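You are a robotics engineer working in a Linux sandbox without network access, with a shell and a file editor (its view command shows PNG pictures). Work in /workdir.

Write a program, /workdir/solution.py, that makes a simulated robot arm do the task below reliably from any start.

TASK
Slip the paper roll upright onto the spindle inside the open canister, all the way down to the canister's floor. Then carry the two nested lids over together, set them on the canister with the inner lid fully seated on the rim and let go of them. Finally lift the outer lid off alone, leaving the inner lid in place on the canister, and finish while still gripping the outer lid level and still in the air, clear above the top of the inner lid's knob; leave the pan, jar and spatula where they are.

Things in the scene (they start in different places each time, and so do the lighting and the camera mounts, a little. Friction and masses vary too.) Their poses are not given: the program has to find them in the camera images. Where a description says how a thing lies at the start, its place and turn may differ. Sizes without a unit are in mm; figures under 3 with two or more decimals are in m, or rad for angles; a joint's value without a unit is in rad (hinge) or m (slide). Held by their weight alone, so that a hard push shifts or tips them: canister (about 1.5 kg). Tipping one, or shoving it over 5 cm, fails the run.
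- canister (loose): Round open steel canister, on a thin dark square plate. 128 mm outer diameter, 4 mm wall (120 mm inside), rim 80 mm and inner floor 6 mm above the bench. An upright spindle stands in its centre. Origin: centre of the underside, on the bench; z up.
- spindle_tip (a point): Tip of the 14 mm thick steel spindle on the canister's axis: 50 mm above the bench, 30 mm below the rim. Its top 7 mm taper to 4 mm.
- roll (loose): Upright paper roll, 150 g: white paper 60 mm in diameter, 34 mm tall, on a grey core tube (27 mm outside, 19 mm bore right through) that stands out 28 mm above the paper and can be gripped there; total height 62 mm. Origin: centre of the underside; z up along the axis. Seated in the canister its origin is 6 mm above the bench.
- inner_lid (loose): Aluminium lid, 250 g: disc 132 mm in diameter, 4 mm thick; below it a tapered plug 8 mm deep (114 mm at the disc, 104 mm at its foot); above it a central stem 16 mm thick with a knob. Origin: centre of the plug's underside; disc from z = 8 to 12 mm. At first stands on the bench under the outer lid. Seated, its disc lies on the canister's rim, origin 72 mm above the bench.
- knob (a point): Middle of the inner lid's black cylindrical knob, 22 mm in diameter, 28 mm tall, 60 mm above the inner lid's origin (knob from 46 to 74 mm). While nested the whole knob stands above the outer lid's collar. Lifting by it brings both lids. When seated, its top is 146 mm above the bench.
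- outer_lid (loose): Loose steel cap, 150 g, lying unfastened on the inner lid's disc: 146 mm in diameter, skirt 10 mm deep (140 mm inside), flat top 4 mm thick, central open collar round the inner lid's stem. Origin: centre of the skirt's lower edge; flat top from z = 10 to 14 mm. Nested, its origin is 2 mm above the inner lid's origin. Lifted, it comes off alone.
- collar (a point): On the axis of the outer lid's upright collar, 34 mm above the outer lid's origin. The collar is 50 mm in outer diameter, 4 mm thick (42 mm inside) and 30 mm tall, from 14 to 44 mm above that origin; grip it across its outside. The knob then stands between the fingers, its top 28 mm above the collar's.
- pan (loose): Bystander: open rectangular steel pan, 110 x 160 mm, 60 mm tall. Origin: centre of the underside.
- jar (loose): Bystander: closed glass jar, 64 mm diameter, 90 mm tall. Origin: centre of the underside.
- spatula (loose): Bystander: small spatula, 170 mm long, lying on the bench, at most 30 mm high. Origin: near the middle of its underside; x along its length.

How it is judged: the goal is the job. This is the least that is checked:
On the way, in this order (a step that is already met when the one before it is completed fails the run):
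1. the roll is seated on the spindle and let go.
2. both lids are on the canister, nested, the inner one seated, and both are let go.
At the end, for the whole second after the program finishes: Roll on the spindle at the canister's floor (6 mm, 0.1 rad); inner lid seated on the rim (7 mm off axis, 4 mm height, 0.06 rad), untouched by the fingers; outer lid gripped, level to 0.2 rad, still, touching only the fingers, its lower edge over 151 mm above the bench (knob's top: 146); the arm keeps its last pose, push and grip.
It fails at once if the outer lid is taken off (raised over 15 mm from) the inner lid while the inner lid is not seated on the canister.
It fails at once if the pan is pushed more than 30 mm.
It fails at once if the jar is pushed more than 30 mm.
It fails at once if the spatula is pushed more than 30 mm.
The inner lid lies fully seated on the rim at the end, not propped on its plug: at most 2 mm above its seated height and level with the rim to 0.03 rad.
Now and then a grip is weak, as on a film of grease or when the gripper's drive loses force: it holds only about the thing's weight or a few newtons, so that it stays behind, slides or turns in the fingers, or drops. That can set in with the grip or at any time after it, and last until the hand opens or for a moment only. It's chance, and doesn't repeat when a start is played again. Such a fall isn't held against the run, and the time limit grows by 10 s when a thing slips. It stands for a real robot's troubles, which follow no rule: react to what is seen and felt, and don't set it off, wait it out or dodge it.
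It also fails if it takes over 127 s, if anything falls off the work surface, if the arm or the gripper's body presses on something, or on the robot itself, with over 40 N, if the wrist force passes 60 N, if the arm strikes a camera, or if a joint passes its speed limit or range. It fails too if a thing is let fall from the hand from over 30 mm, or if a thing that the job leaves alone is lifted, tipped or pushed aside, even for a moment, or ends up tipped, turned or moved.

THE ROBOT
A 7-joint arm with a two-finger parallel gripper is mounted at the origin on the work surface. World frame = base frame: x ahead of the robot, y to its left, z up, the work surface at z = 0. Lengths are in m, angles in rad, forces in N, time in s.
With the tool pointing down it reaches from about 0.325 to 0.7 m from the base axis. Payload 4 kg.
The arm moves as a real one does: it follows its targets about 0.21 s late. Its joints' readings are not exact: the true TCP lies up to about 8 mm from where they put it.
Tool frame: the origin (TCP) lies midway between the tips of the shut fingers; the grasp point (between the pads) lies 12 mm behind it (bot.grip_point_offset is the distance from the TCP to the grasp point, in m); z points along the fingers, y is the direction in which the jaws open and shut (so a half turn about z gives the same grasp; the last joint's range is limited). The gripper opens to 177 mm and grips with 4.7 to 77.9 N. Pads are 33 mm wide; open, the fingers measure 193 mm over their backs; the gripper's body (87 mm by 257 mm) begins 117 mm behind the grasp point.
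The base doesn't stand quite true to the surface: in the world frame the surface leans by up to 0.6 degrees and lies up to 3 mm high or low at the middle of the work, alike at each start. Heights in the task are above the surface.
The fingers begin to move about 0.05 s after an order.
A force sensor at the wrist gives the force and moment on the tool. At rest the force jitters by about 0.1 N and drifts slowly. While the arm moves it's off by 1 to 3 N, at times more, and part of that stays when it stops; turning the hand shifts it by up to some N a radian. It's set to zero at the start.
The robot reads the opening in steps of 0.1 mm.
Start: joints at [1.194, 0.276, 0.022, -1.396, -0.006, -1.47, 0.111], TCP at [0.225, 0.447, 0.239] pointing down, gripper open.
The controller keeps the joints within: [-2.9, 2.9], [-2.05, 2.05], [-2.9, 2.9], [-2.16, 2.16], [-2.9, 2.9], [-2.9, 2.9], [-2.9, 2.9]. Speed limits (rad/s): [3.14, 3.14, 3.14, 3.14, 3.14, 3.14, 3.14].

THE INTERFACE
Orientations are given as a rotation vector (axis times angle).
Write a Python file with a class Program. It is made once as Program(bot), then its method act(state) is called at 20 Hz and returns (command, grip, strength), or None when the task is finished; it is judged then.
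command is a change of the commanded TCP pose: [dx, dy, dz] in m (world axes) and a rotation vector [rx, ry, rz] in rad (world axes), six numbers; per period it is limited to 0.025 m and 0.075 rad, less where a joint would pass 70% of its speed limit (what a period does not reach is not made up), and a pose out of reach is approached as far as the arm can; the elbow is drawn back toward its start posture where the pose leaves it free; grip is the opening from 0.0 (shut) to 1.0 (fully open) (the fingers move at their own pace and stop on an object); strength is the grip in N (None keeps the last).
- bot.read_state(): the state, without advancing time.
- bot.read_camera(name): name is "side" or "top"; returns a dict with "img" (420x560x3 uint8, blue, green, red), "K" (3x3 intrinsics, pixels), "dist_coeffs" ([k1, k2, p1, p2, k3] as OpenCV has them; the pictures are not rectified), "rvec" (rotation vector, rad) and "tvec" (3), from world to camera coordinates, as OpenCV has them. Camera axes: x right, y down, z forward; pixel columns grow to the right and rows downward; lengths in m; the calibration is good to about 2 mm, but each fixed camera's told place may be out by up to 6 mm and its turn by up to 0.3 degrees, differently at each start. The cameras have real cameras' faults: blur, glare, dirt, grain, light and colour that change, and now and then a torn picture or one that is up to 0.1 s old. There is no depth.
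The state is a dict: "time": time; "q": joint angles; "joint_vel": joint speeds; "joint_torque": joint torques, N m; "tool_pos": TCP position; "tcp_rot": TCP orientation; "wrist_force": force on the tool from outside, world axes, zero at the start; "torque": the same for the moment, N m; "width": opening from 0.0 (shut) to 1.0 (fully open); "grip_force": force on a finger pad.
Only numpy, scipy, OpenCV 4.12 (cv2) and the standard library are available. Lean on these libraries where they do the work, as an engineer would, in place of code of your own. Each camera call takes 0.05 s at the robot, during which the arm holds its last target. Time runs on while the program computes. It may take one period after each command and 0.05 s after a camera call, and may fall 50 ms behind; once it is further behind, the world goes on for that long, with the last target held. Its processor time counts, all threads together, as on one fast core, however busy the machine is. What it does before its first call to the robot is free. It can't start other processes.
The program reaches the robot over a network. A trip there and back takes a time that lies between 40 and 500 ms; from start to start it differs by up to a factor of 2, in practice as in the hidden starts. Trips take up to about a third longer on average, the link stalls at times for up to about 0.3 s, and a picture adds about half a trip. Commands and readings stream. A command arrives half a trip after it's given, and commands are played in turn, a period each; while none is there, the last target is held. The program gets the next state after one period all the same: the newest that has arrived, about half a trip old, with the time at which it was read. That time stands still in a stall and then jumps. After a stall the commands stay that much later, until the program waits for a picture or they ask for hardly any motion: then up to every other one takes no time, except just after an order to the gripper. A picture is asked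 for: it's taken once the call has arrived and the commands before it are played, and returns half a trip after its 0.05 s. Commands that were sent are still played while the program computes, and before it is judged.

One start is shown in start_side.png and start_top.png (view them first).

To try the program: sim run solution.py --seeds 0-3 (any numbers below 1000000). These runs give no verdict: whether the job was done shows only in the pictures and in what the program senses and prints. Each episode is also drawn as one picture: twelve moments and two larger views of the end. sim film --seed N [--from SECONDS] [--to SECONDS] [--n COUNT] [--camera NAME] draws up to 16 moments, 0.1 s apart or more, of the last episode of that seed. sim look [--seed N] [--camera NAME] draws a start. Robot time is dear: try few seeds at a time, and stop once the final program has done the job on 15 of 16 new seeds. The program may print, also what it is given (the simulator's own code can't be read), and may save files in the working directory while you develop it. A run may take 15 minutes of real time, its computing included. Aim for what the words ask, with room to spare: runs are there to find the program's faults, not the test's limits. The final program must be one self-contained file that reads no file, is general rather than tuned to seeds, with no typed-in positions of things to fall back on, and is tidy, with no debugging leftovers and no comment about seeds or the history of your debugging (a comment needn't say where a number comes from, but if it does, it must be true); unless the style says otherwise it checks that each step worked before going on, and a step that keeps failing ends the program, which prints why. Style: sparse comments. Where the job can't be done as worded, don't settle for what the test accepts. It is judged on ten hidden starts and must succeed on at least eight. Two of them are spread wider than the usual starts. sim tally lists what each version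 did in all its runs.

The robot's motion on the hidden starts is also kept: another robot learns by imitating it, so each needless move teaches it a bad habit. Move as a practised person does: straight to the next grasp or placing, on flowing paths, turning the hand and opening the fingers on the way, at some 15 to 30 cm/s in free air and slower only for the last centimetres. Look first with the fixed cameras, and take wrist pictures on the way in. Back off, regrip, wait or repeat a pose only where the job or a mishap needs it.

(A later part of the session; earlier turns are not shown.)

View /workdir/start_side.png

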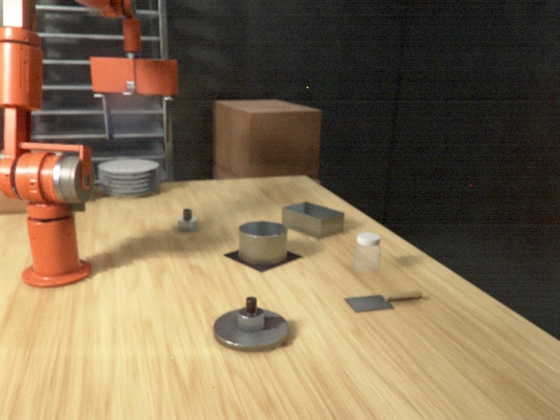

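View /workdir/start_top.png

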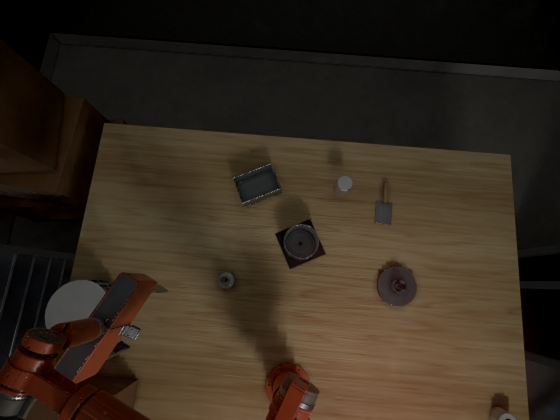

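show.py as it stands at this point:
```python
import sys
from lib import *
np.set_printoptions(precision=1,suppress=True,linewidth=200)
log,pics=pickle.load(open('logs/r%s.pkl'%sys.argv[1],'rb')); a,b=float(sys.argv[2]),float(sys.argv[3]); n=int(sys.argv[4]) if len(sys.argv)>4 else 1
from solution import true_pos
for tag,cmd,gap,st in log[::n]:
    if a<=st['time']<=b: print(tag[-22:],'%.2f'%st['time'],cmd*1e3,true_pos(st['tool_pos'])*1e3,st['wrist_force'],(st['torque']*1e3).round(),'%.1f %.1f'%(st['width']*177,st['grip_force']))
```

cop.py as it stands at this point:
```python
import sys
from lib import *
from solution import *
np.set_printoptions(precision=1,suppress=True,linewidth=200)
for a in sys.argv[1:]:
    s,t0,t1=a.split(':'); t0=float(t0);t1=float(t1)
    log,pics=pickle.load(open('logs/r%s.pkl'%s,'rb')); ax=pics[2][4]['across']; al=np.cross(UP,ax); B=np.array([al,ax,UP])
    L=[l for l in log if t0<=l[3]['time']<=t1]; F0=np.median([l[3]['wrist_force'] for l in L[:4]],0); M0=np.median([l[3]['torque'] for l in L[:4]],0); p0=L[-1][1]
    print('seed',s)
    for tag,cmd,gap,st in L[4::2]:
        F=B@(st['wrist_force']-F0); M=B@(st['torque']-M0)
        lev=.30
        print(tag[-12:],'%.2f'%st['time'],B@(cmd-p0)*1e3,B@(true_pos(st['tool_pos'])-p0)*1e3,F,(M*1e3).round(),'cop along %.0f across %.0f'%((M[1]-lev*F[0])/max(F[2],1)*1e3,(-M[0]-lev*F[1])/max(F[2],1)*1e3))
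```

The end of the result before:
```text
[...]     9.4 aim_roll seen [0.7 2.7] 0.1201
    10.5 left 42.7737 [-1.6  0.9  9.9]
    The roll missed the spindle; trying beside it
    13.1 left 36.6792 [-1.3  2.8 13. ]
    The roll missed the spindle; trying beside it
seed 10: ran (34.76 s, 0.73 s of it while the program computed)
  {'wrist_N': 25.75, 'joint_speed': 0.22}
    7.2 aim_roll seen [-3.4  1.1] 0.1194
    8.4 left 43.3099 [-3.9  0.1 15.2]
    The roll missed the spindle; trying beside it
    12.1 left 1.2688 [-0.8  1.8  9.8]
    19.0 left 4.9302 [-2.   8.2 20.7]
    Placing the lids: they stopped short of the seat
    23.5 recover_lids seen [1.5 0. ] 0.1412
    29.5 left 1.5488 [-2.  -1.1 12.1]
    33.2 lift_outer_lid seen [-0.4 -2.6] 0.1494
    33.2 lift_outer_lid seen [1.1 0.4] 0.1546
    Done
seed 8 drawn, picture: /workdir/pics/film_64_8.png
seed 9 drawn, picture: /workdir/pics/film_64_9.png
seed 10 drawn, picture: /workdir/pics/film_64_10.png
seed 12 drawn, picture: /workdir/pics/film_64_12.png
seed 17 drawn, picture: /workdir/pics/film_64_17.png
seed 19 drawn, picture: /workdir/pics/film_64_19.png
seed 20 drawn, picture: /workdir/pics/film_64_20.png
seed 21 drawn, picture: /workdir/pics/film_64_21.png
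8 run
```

```bash
cd /workdir; python3 show.py 12 14.7 16.3; echo; python3 show.py 9 22.8 24.3; echo;  python3 show.py 10 10 12.3 2; sim film --seed 8 --from 10.3 --to 13.5 --n 16
```

```text
t/place_lids/pick/grip 14.71 [ 402.6 -380.9   49.3] [ 401.7 -380.5   51.6] [-0.1  0.1 -0.5] [20.  2. 16.] 62.0 0.0
t/place_lids/pick/grip 14.76 [ 402.6 -380.9   50.3] [ 401.8 -380.2   50.1] [-0.2 -0.3 -0.3] [35. 22. 18.] 62.0 0.0
t/place_lids/pick/grip 14.82 [ 402.6 -380.9   51.3] [ 402.5 -380.2   49. ] [-0.1 -0.4  0.3] [24.  9. 15.] 58.8 0.0
t/place_lids/pick/grip 14.87 [ 402.6 -380.9   52.3] [ 402.9 -380.    48.3] [-0.7 -0.1  0.6] [-2.  8.  7.] 51.1 0.0
t/place_lids/pick/grip 14.93 [ 402.6 -380.9   53.3] [ 403.  -380.    47.5] [-0.5 -0.1  0.4] [ 24. -19.  14.] 40.4 0.0
t/place_lids/pick/grip 14.97 [ 402.6 -380.9   54.3] [ 403.6 -380.8   47. ] [ 0.3 -0.1  0.7] [ 107. -157.   12.] 30.6 0.2
ttempt/place_lids/move 15.03 [ 402.6 -380.9   55.6] [ 405.  -381.9   46.8] [-0.5 -0.8  4.6] [-161. -263.    2.] 21.6 16.5
ttempt/place_lids/move 15.07 [ 402.6 -380.9   57. ] [ 404.8 -381.9   46.8] [1.2 1.5 9.2] [ 422. -380.   33.] 21.6 14.9
ttempt/place_lids/move 15.12 [ 402.6 -380.9   59.7] [ 404.8 -381.9   46.8] [1.3 1.6 8.5] [ 423. -398.   36.] 21.6 14.9
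ttempt/place_lids/move 15.17 [ 402.6 -380.9   63.8] [ 404.8 -381.9   46.8] [1.2 1.4 6.9] [ 370. -411.   38.] 21.6 14.9
ttempt/place_lids/move 15.22 [ 402.6 -380.9   69.4] [ 404.8 -382.1   46.7] [0.8 0.1 1.1] [  93. -225.   26.] 21.6 14.7
ttempt/place_lids/move 15.27 [ 402.6 -380.9   77.2] [ 404.2 -382.2   46.6] [ 1.1 -1.  -0.6] [ -62. -264.   28.] 21.6 14.2
ttempt/place_lids/move 15.29 [ 402.6 -380.9   87.1] [ 403.6 -382.    46.7] [ 0.7 -0.7 -1.7] [ -40. -155.   27.] 21.6 14.1
ttempt/place_lids/move 15.29 [ 402.6 -380.9   99.1] [ 403.6 -382.    46.7] [ 0.7 -0.7 -1.7] [ -40. -155.   27.] 21.6 14.1
ttempt/place_lids/move 15.34 [ 402.6 -380.7  110.5] [ 402.5 -381.6   47.2] [-0.  -0.1 -1.9] [  3. -58.  17.] 21.6 14.1
ttempt/place_lids/move 15.47 [ 402.8 -378.2  119.9] [ 401.7 -381.3   50.2] [ 0.7 -0.1 -1.2] [ -51. -145.    7.] 21.5 14.1
ttempt/place_lids/move 15.51 [ 403.2 -372.4  128.3] [ 401.5 -381.2   51. ] [ 0.3  0.1 -1.3] [ -58. -165.    4.] 21.5 14.1
ttempt/place_lids/move 15.56 [ 403.8 -363.1  135.9] [ 401.1 -380.9   52.3] [ 0.4 -0.4 -1.4] [ -65. -195.   24.] 21.5 14.1
ttempt/place_lids/move 15.62 [ 404.6 -351.   142.2] [ 400.4 -380.3   54.2] [-0.3 -0.2 -1.7] [ -34. -149.   14.] 21.5 14.1
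ttempt/place_lids/move 15.68 [ 405.5 -338.   146.9] [ 400.3 -380.3   56.8] [-0.  -0.4 -1.2] [-19. -62.   4.] 21.4 14.1
ttempt/place_lids/move 15.71 [ 406.4 -324.6  150.3] [ 400.3 -380.3   59.1] [-0.4 -0.7 -2.2] [ 18. -19.  24.] 21.3 14.1
ttempt/place_lids/move 15.76 [ 407.4 -311.   152.8] [ 400.3 -380.4   63.7] [-0.8 -0.  -2.7] [ 3. -8. 15.] 21.0 14.1
ttempt/place_lids/move 15.78 [ 408.3 -297.3  154.8] [ 400.3 -380.4   66.6] [-0.6 -0.1 -2.6] [ 1.  2. 14.] 20.4 13.8
over_lids/release/hold 15.82 [ 408.3 -297.3  154.8] [ 400.2 -380.3   71.2] [-0.7 -0.5 -0.6] [20. -2.  8.] 15.5 0.0
over_lids/release/hold 15.87 [ 408.3 -297.3  154.8] [ 400.2 -380.2   79.3] [-1.  -0.3 -0.8] [  4. -23.  10.] 11.9 0.0
over_lids/release/hold 15.93 [ 408.3 -297.3  154.8] [ 400.4 -380.3   91.6] [-0.3 -0.5  0.1] [-18. -35.  18.] 10.5 0.0
_lids/swing_aside/move 16.01 [ 408.3 -297.3  156.1] [ 400.7 -379.7  105.8] [ 0.8 -0.1  0.6] [-13. -15.  13.] 10.1 0.0

ce_lids/pick/grip/hold 22.82 [442.6 352.8  53.2] [441.9 354.2  62.9] [-0.8 -0.5 -0.3] [-4. 10.  5.] 62.0 0.0
t/place_lids/pick/grip 22.87 [442.6 352.8  54.2] [442.  353.6  59.8] [-0.2 -0.3 -0.9] [-1. 13.  5.] 62.0 0.0
t/place_lids/pick/grip 22.91 [442.6 352.8  55.2] [442.1 353.2  58. ] [-0.5 -0.  -1.2] [-2.  8. -9.] 62.0 0.0
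t/place_lids/pick/grip 22.96 [442.6 352.8  56.2] [442.3 352.9  56.4] [-0.1  0.2 -1.1] [-2.  6.  3.] 62.0 0.0
t/place_lids/pick/grip 23.02 [442.6 352.8  57.2] [442.5 352.5  55.3] [-0.2 -0.1 -0.3] [ 3. 21.  0.] 56.5 0.0
t/place_lids/pick/grip 23.06 [442.6 352.8  58.2] [442.7 352.2  54.7] [-0.3 -0.4 -0.1] [ 5. 15. -1.] 49.7 0.0
t/place_lids/pick/grip 23.11 [442.6 352.8  59.2] [442.9 352.   54.3] [-0.4 -0.4 -0.1] [ 6.  4. -2.] 40.4 0.0
t/place_lids/pick/grip 23.16 [442.6 352.8  60.2] [442.9 351.9  53.9] [-0.2 -0.5 -0.4] [ 2.  7. -1.] 30.6 0.0
ttempt/place_lids/move 23.21 [442.6 352.8  61.6] [442.9 351.9  53.7] [ 2.  -1.7 -1.8] [-148.  -38.   10.] 21.6 16.2
ttempt/place_lids/move 23.26 [442.6 352.8  62.9] [442.9 351.9  53.7] [-0.1 -0.1  2. ] [10.  4.  3.] 21.6 15.0
ttempt/place_lids/move 23.31 [442.6 352.8  65.7] [442.9 351.9  53.7] [ 0.1 -0.2  2.4] [-36. -41.   4.] 21.6 15.0
ttempt/place_lids/move 23.35 [442.6 352.8  69.8] [442.9 351.9  53.7] [ 0.2 -0.3  2. ] [-50. -65.   2.] 21.6 15.0
ttempt/place_lids/move 23.40 [442.6 352.8  75.5] [442.9 352.   53.7] [ 0.3 -0.1  1.9] [-73. -88.   6.] 21.6 15.0
ttempt/place_lids/move 23.45 [442.6 352.8  83.3] [442.9 352.   53.6] [ 0.2 -0.2  1.2] [-23. -35.   6.] 21.6 15.0
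ttempt/place_lids/move 23.52 [442.6 352.8  93.2] [442.6 351.7  53.7] [ 1.1  0.2 -0.8] [ 115. -135.   -2.] 21.6 15.0
ttempt/place_lids/move 23.56 [442.6 352.8 105.3] [441.9 351.2  53.9] [ 0.3 -0.4 -1.2] [ -6. -35.  -1.] 21.6 15.0
ttempt/place_lids/move 23.61 [442.8 352.6 117. ] [441.5 350.9  54.4] [ 0.2 -0.7 -1.7] [-50. -38.  10.] 21.6 15.0
ttempt/place_lids/move 23.66 [444.5 350.6 126.5] [441.4 350.9  55.1] [ 0.4 -0.5 -1.5] [-40. -60.  18.] 21.5 15.0
ttempt/place_lids/move 23.71 [448.1 346.  135. ] [441.4 351.   55.9] [ 0.4 -0.5 -1.9] [-33. -85.   8.] 21.5 15.0
ttempt/place_lids/move 23.75 [453.9 338.7 142.6] [441.4 351.   57. ] [-0.  -0.  -2.3] [-40. -67.   5.] 21.5 15.0
ttempt/place_lids/move 23.80 [461.6 329.1 148.7] [441.5 351.1  58.9] [-0.1 -0.1 -2.4] [-33. -41.   1.] 21.5 15.0
ttempt/place_lids/move 23.87 [469.8 318.8 153.1] [441.6 351.3  62.8] [ 0.5 -0.8 -2.2] [-48. -61.  14.] 21.4 15.0
ttempt/place_lids/move 23.89 [478.2 308.2 156.2] [441.6 351.4  64.7] [ 0.1 -0.2 -2.5] [-51. -68.   3.] 21.3 15.0
ttempt/place_lids/move 23.94 [486.8 297.4 158.4] [441.7 351.5  69.5] [ 0.6 -0.4 -2.5] [-54. -72.   5.] 21.0 15.0
over_lids/release/hold 24.02 [486.8 297.4 158.4] [441.7 351.8  79.7] [-0.2  0.5 -0.8] [-0. 21.  1.] 14.0 0.0
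over_lids/release/hold 24.07 [486.8 297.4 158.4] [441.8 352.3  88.4] [-0.4 -0.5 -1.3] [16. -1. 12.] 11.4 0.0
over_lids/release/hold 24.10 [486.8 297.4 158.4] [441.9 352.5  94.6] [-0.5  0.3 -0.9] [ 3. -5.  5.] 10.7 0.0
t/place_lids/pick/move 24.15 [486.  298.4 158. ] [442.2 352.8 104.4] [-1.9  0.8 -0.6] [77. 71.  7.] 10.2 0.0

place_roll/lower/lower 10.03 [565.8  -3.4  82.9] [569.7   7.9  96.5] [-0.6 -0.2 -1.4] [ -4.  16. -15.] 25.9 13.0
place_roll/lower/lower 10.13 [565.8  -3.4  81.3] [569.9   7.2  96.7] [-0.5  0.2 -0.9] [45. 37. -6.] 25.9 13.0
place_roll/lower/lower 10.28 [565.8  -3.4  78.2] [568.9   3.1  93. ] [-0.4 -0.1 -1. ] [ 6. 16. -0.] 25.9 13.0
place_roll/lower/lower 10.32 [565.8  -3.4  77.7] [568.3   2.   92. ] [-0.4 -0.4 -1.4] [ 2. 18. -7.] 25.9 13.0
place_roll/lower/lower 10.47 [565.8  -3.4  77.7] [566.3  -2.2  88.4] [-0.  -0.9 -1.7] [ -8.  28. -12.] 25.9 13.0
place_roll/lower/lower 10.58 [565.8  -3.4  77.7] [565.9  -3.7  86.6] [-0.  -0.8 -1.4] [-149.   49.    2.] 25.9 13.0
place_roll/lower/lower 10.67 [565.8  -3.4  76.2] [565.7  -4.3  85.5] [-0.5 -1.1 -0.8] [-178.   78.  -11.] 25.9 13.0
place_roll/lower/lower 10.77 [565.8  -3.4  68.7] [565.7  -5.   84.4] [-0.6 -1.2 -0. ] [-224.  111.   -7.] 25.9 13.0
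place_roll/lower/lower 10.82 [565.8  -3.4  56.7] [565.8  -5.5  83.8] [-0.7 -1.4 -0.1] [-231.  127.   -8.] 25.9 13.0
place_roll/lower/lower 10.98 [565.8  -3.4  49.6] [565.6  -6.2  81.2] [-1.2 -1.8  1.1] [-594.  356.   -9.] 25.8 13.0
place_roll/lower/lower 11.07 [565.8  -3.4  46.6] [565.1  -5.7  79.4] [-1.7 -2.4 -1.4] [-702.  363.  -15.] 25.8 13.0
place_roll/lower/lower 11.12 [565.8  -3.4  45. ] [565.1  -5.4  78.8] [-1.1 -2.7 -0.7] [-769.  368.   -7.] 25.8 13.0
place_roll/lower/lower 11.12 [565.8  -3.4  44. ] [565.1  -5.4  78.8] [-1.1 -2.7 -0.7] [-769.  368.   -7.] 25.8 13.0
place_roll/lower/lower 11.37 [565.8  -3.4  44. ] [565.5  -4.3  74.6] [-1.9 -2.9  0. ] [-702.  423.  -14.] 25.8 13.0
place_roll/lower/lower 11.48 [565.8  -3.4  44. ] [565.5  -4.1  65.9] [-1.2 -3.  -0.7] [-724.  376.   -4.] 25.8 13.0
place_roll/lower/lower 11.57 [565.8  -3.4  44. ] [565.2  -4.   58.7] [-0.9 -2.5 -1.3] [-714.  290.   -1.] 25.8 13.0
place_roll/lower/lower 11.68 [565.8  -3.4  44. ] [565.4  -4.   53.8] [-1.6 -2.9 -1.2] [-696.  347.  -18.] 25.8 13.0
place_roll/lower/lower 11.78 [565.8  -3.4  44. ] [565.5  -3.7  50.1] [-1.2 -0.9  0.8] [-392.  397.   11.] 25.8 13.0
place_roll/lower/lower 11.89 [565.8  -3.4  44. ] [565.9  -2.8  47.5] [-1.8  0.4  3.8] [ 55. 404.  -8.] 25.8 13.0
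place_roll/lower/lower 11.95 [565.8  -3.4  44. ] [566.3  -2.   46.9] [-1.3 -0.3  5.8] [-37. 417. -10.] 25.8 13.0
place_roll/lower/lower 12.07 [565.8  -3.4  45.5] [567.   -0.3  46. ] [-1.1  1.3  7.3] [200. 369.  -9.] 25.8 13.0
lace_roll/release/hold 12.17 [565.8  -3.4  45.5] [567.2   0.1  45.7] [-0.9  1.3  8. ] [318. 360.  -7.] 25.8 13.0
t/place_lids/pick/move 12.27 [565.8  -3.4  46.8] [567.3   0.3  45.6] [-0.9  1.2  8. ] [372. 353. -15.] 25.8 13.0
picture: /workdir/pics/part_1_8.png
```

View /workdir/pics/part_1_8.png

```bash
cd /workdir; python3 show.py 8 9.6 14 2; python3 cop.py 10:7.6:9.4
```

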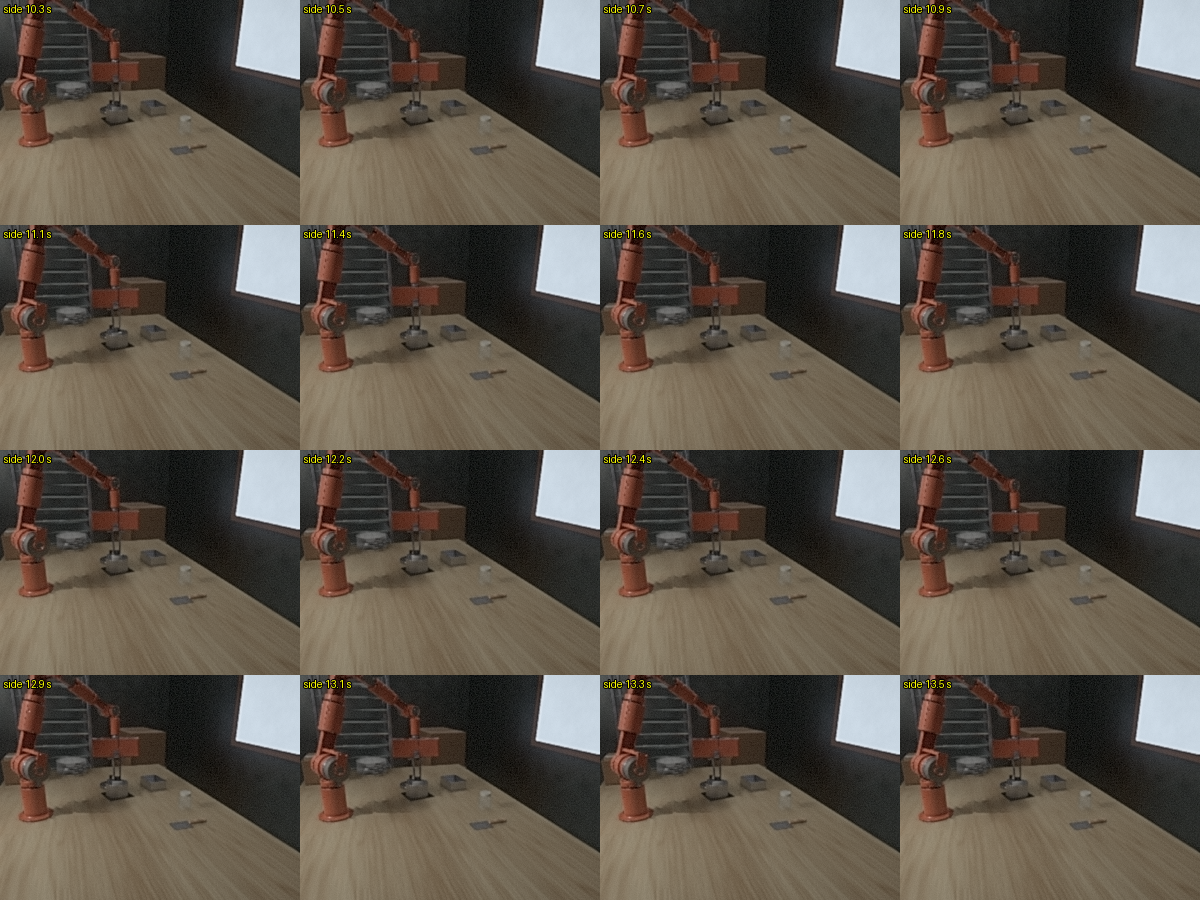

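```text
place_roll/lower/lower 9.72 [426.4 175.5  90.2] [424.1 162.3 108.7] [ 0.7  0.1 -1.7] [-1. 18.  3.] 27.0 13.0
place_roll/lower/lower 9.82 [426.4 175.8  88.6] [424.1 162.3 108.6] [ 0.8 -0.1 -1.4] [-25.  10.   7.] 27.0 13.0
place_roll/lower/lower 9.93 [426.4 175.9  87. ] [424.1 163.9 105.8] [ 1.   0.2 -1.2] [-24.  14.  10.] 27.0 13.0
place_roll/lower/lower 9.98 [426.4 175.9  85.4] [424.4 165.5 103.3] [ 1.1 -0.8 -1.6] [-13.   8.  19.] 27.0 13.0
place_roll/lower/lower 10.08 [426.4 175.9  83.8] [424.6 168.7  97.9] [ 0.5 -0.1 -1.5] [-7. 28. 15.] 27.0 13.0
place_roll/lower/lower 10.22 [426.4 175.9  82.2] [425.3 172.7  92.9] [ 1.  -0.2 -1.8] [24. 15. 20.] 27.0 13.0
place_roll/lower/lower 10.31 [426.4 175.9  79.8] [425.7 173.9  91. ] [ 1.2  0.1 -1.8] [ 5. 20. 18.] 27.0 13.0
place_roll/lower/lower 10.43 [426.4 175.9  79.8] [426.4 175.3  89.7] [-0.6  0.7  7.9] [183. 491.   9.] 27.0 13.0
ttempt/place_roll/move 10.47 [426.4 175.9  90.2] [426.7 175.6  89.5] [-0.7  1.   8.6] [275. 512.  15.] 26.8 13.0
ttempt/place_roll/move 10.57 [426.4 175.8  94.9] [427.3 176.8  88.9] [-0.8  2.  10.6] [558. 445.  -1.] 26.8 13.0
ttempt/place_roll/move 10.72 [425.7 172.4  98.7] [429.6 178.   87.1] [1.4 1.6 8.7] [532. -66.  14.] 26.6 12.9
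ttempt/place_roll/move 10.77 [425.2 170.   98.8] [429.9 178.1  86.5] [1.5 2.  8.5] [519. -38.  13.] 26.5 12.9
empt/place_roll/settle 10.93 [425.2 170.   98.8] [426.3 173.2  81. ] [ 0.5 -1.  -1.5] [-160.   19.    4.] 26.5 12.9
empt/place_roll/settle 11.02 [425.2 170.   98.8] [426.1 173.3  80.5] [ 0.8 -0.7 -1.5] [-319.   54.    9.] 26.5 12.9
empt/place_roll/settle 11.02 [425.2 170.   98.8] [426.1 173.3  80.5] [ 0.8 -0.7 -1.5] [-319.   54.    9.] 26.5 12.9
empt/place_roll/settle 11.02 [425.2 170.   98.8] [426.1 173.3  80.5] [ 0.8 -0.7 -1.5] [-319.   54.    9.] 26.5 12.9
empt/place_roll/settle 11.26 [425.2 170.   98.8] [424.5 175.1  89.8] [ 1.3  0.2 -1.3] [ 4. -6. 14.] 26.5 12.9
empt/place_roll/settle 11.40 [425.2 170.   98.8] [424.9 173.6  95.7] [ 1.3 -0.3 -1.8] [-1. -4. 16.] 26.5 12.9
place_roll/lower/lower 11.53 [426.  173.9  94. ] [424.  171.4  97.5] [ 1.1 -0.5 -1.9] [-4. 21. 23.] 26.5 12.9
place_roll/lower/lower 11.63 [426.8 177.9  91.4] [424.  170.4  98.1] [ 1.3 -0.2 -2. ] [ 5.  9. 23.] 26.5 12.9
place_roll/lower/lower 11.72 [427.5 181.3  89.8] [424.3 169.9  98.3] [ 1.1 -0.1 -1.7] [-0. 15. 19.] 26.5 12.9
place_roll/lower/lower 11.81 [427.7 182.4  88.2] [424.6 169.3  98.5] [ 0.9 -0.4 -1.5] [ 0. 20. 12.] 26.5 12.9
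place_roll/lower/lower 11.91 [427.8 182.7  86.6] [424.9 168.7  98.6] [ 1.  -0.5 -1.8] [-12.   9.  17.] 26.5 12.9
place_roll/lower/lower 12.01 [427.8 182.7  85. ] [425.1 168.6  98.8] [ 0.8 -0.4 -1.8] [-0. 16. 16.] 26.5 12.9
seed 10
/lower/lower 7.90 [-19.  -0. -15.] [-11.   -2.5   4. ] [-0.1 -0.1 -0.8] [-3. -8.  3.] cop along 11 across 39
/lower/lower 8.00 [-19.   -0.  -16.6] [-14.5  -1.8  -1.4] [-0.8 -0.  -0.9] [ -2. -32.  -5.] cop along 200 across 9
/lower/lower 8.12 [-19.  -0. -19.] [-17.8  -0.9  -5.8] [ 0.6 -0.2 -0.3] [ -5. -47.   8.] cop along -234 across 78
/lower/lower 8.21 [-19.  -0. -19.] [-18.8  -0.5  -7.8] [ 0.  -0.3  0.4] [ 29. -40.   8.] cop along -41 across 52
/lower/lower 8.29 [-19.  -0. -19.] [-19.4  -0.2  -8.4] [-0.2 -2.   9.1] [608. -29.  42.] cop along 4 across -0
ce_roll/move 8.39 [-19.   -0.   -7.7] [-20.2   0.2  -9.1] [-1.3 -3.5 14.3] [ 969. -325.   54.] cop along 4 across 5
ce_roll/move 8.53 [-18.5  -0.   -4. ] [-22.7   1.3 -10.6] [-2.5 -3.3 14.6] [ 883. -565.   40.] cop along 13 across 8
ce_roll/move 8.63 [-11.5  -0.   -0.1] [-25.5   2.  -12.1] [-3.9 -3.4 15.9] [ 902. -936.   52.] cop along 16 across 8
ce_roll/move 8.71 [-4.3 -0.   0. ] [-27.4   2.2 -13.4] [-3.5 -3.5 13.4] [ 993. -889.   65.] cop along 12 across 4
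ce_roll/move 8.79 [-1.3 -0.   0. ] [-29.8   2.3 -14.9] [-4.9 -3.3 11.7] [ 956. -967.   45.] cop along 42 across 2
_roll/settle 8.89 [0. 0. 0.] [-30.4   2.4 -15.5] [-5.2 -3.7 13.5] [  971. -1186.    64.] cop along 27 across 9
_roll/settle 9.02 [0. 0. 0.] [-30.2   2.2 -15.2] [-3.  0.  7.] [  54. -742.   10.] cop along 24 across -8
_roll/settle 9.12 [0. 0. 0.] [-22.9  -1.3 -13.9] [ 2.6 -0.8 -2.2] [151. 445.  -7.] cop along -345 across 86
_roll/settle 9.24 [0. 0. 0.] [-16.8  -1.5  -7.8] [-0.5 -0.  -0.3] [ 13. -55.   3.] cop along 91 across -8
_roll/settle 9.33 [0. 0. 0.] [-14.    0.   -4.2] [-1.7  1.3 -1. ] [ -47. -127.    4.] cop along 396 across -343
```

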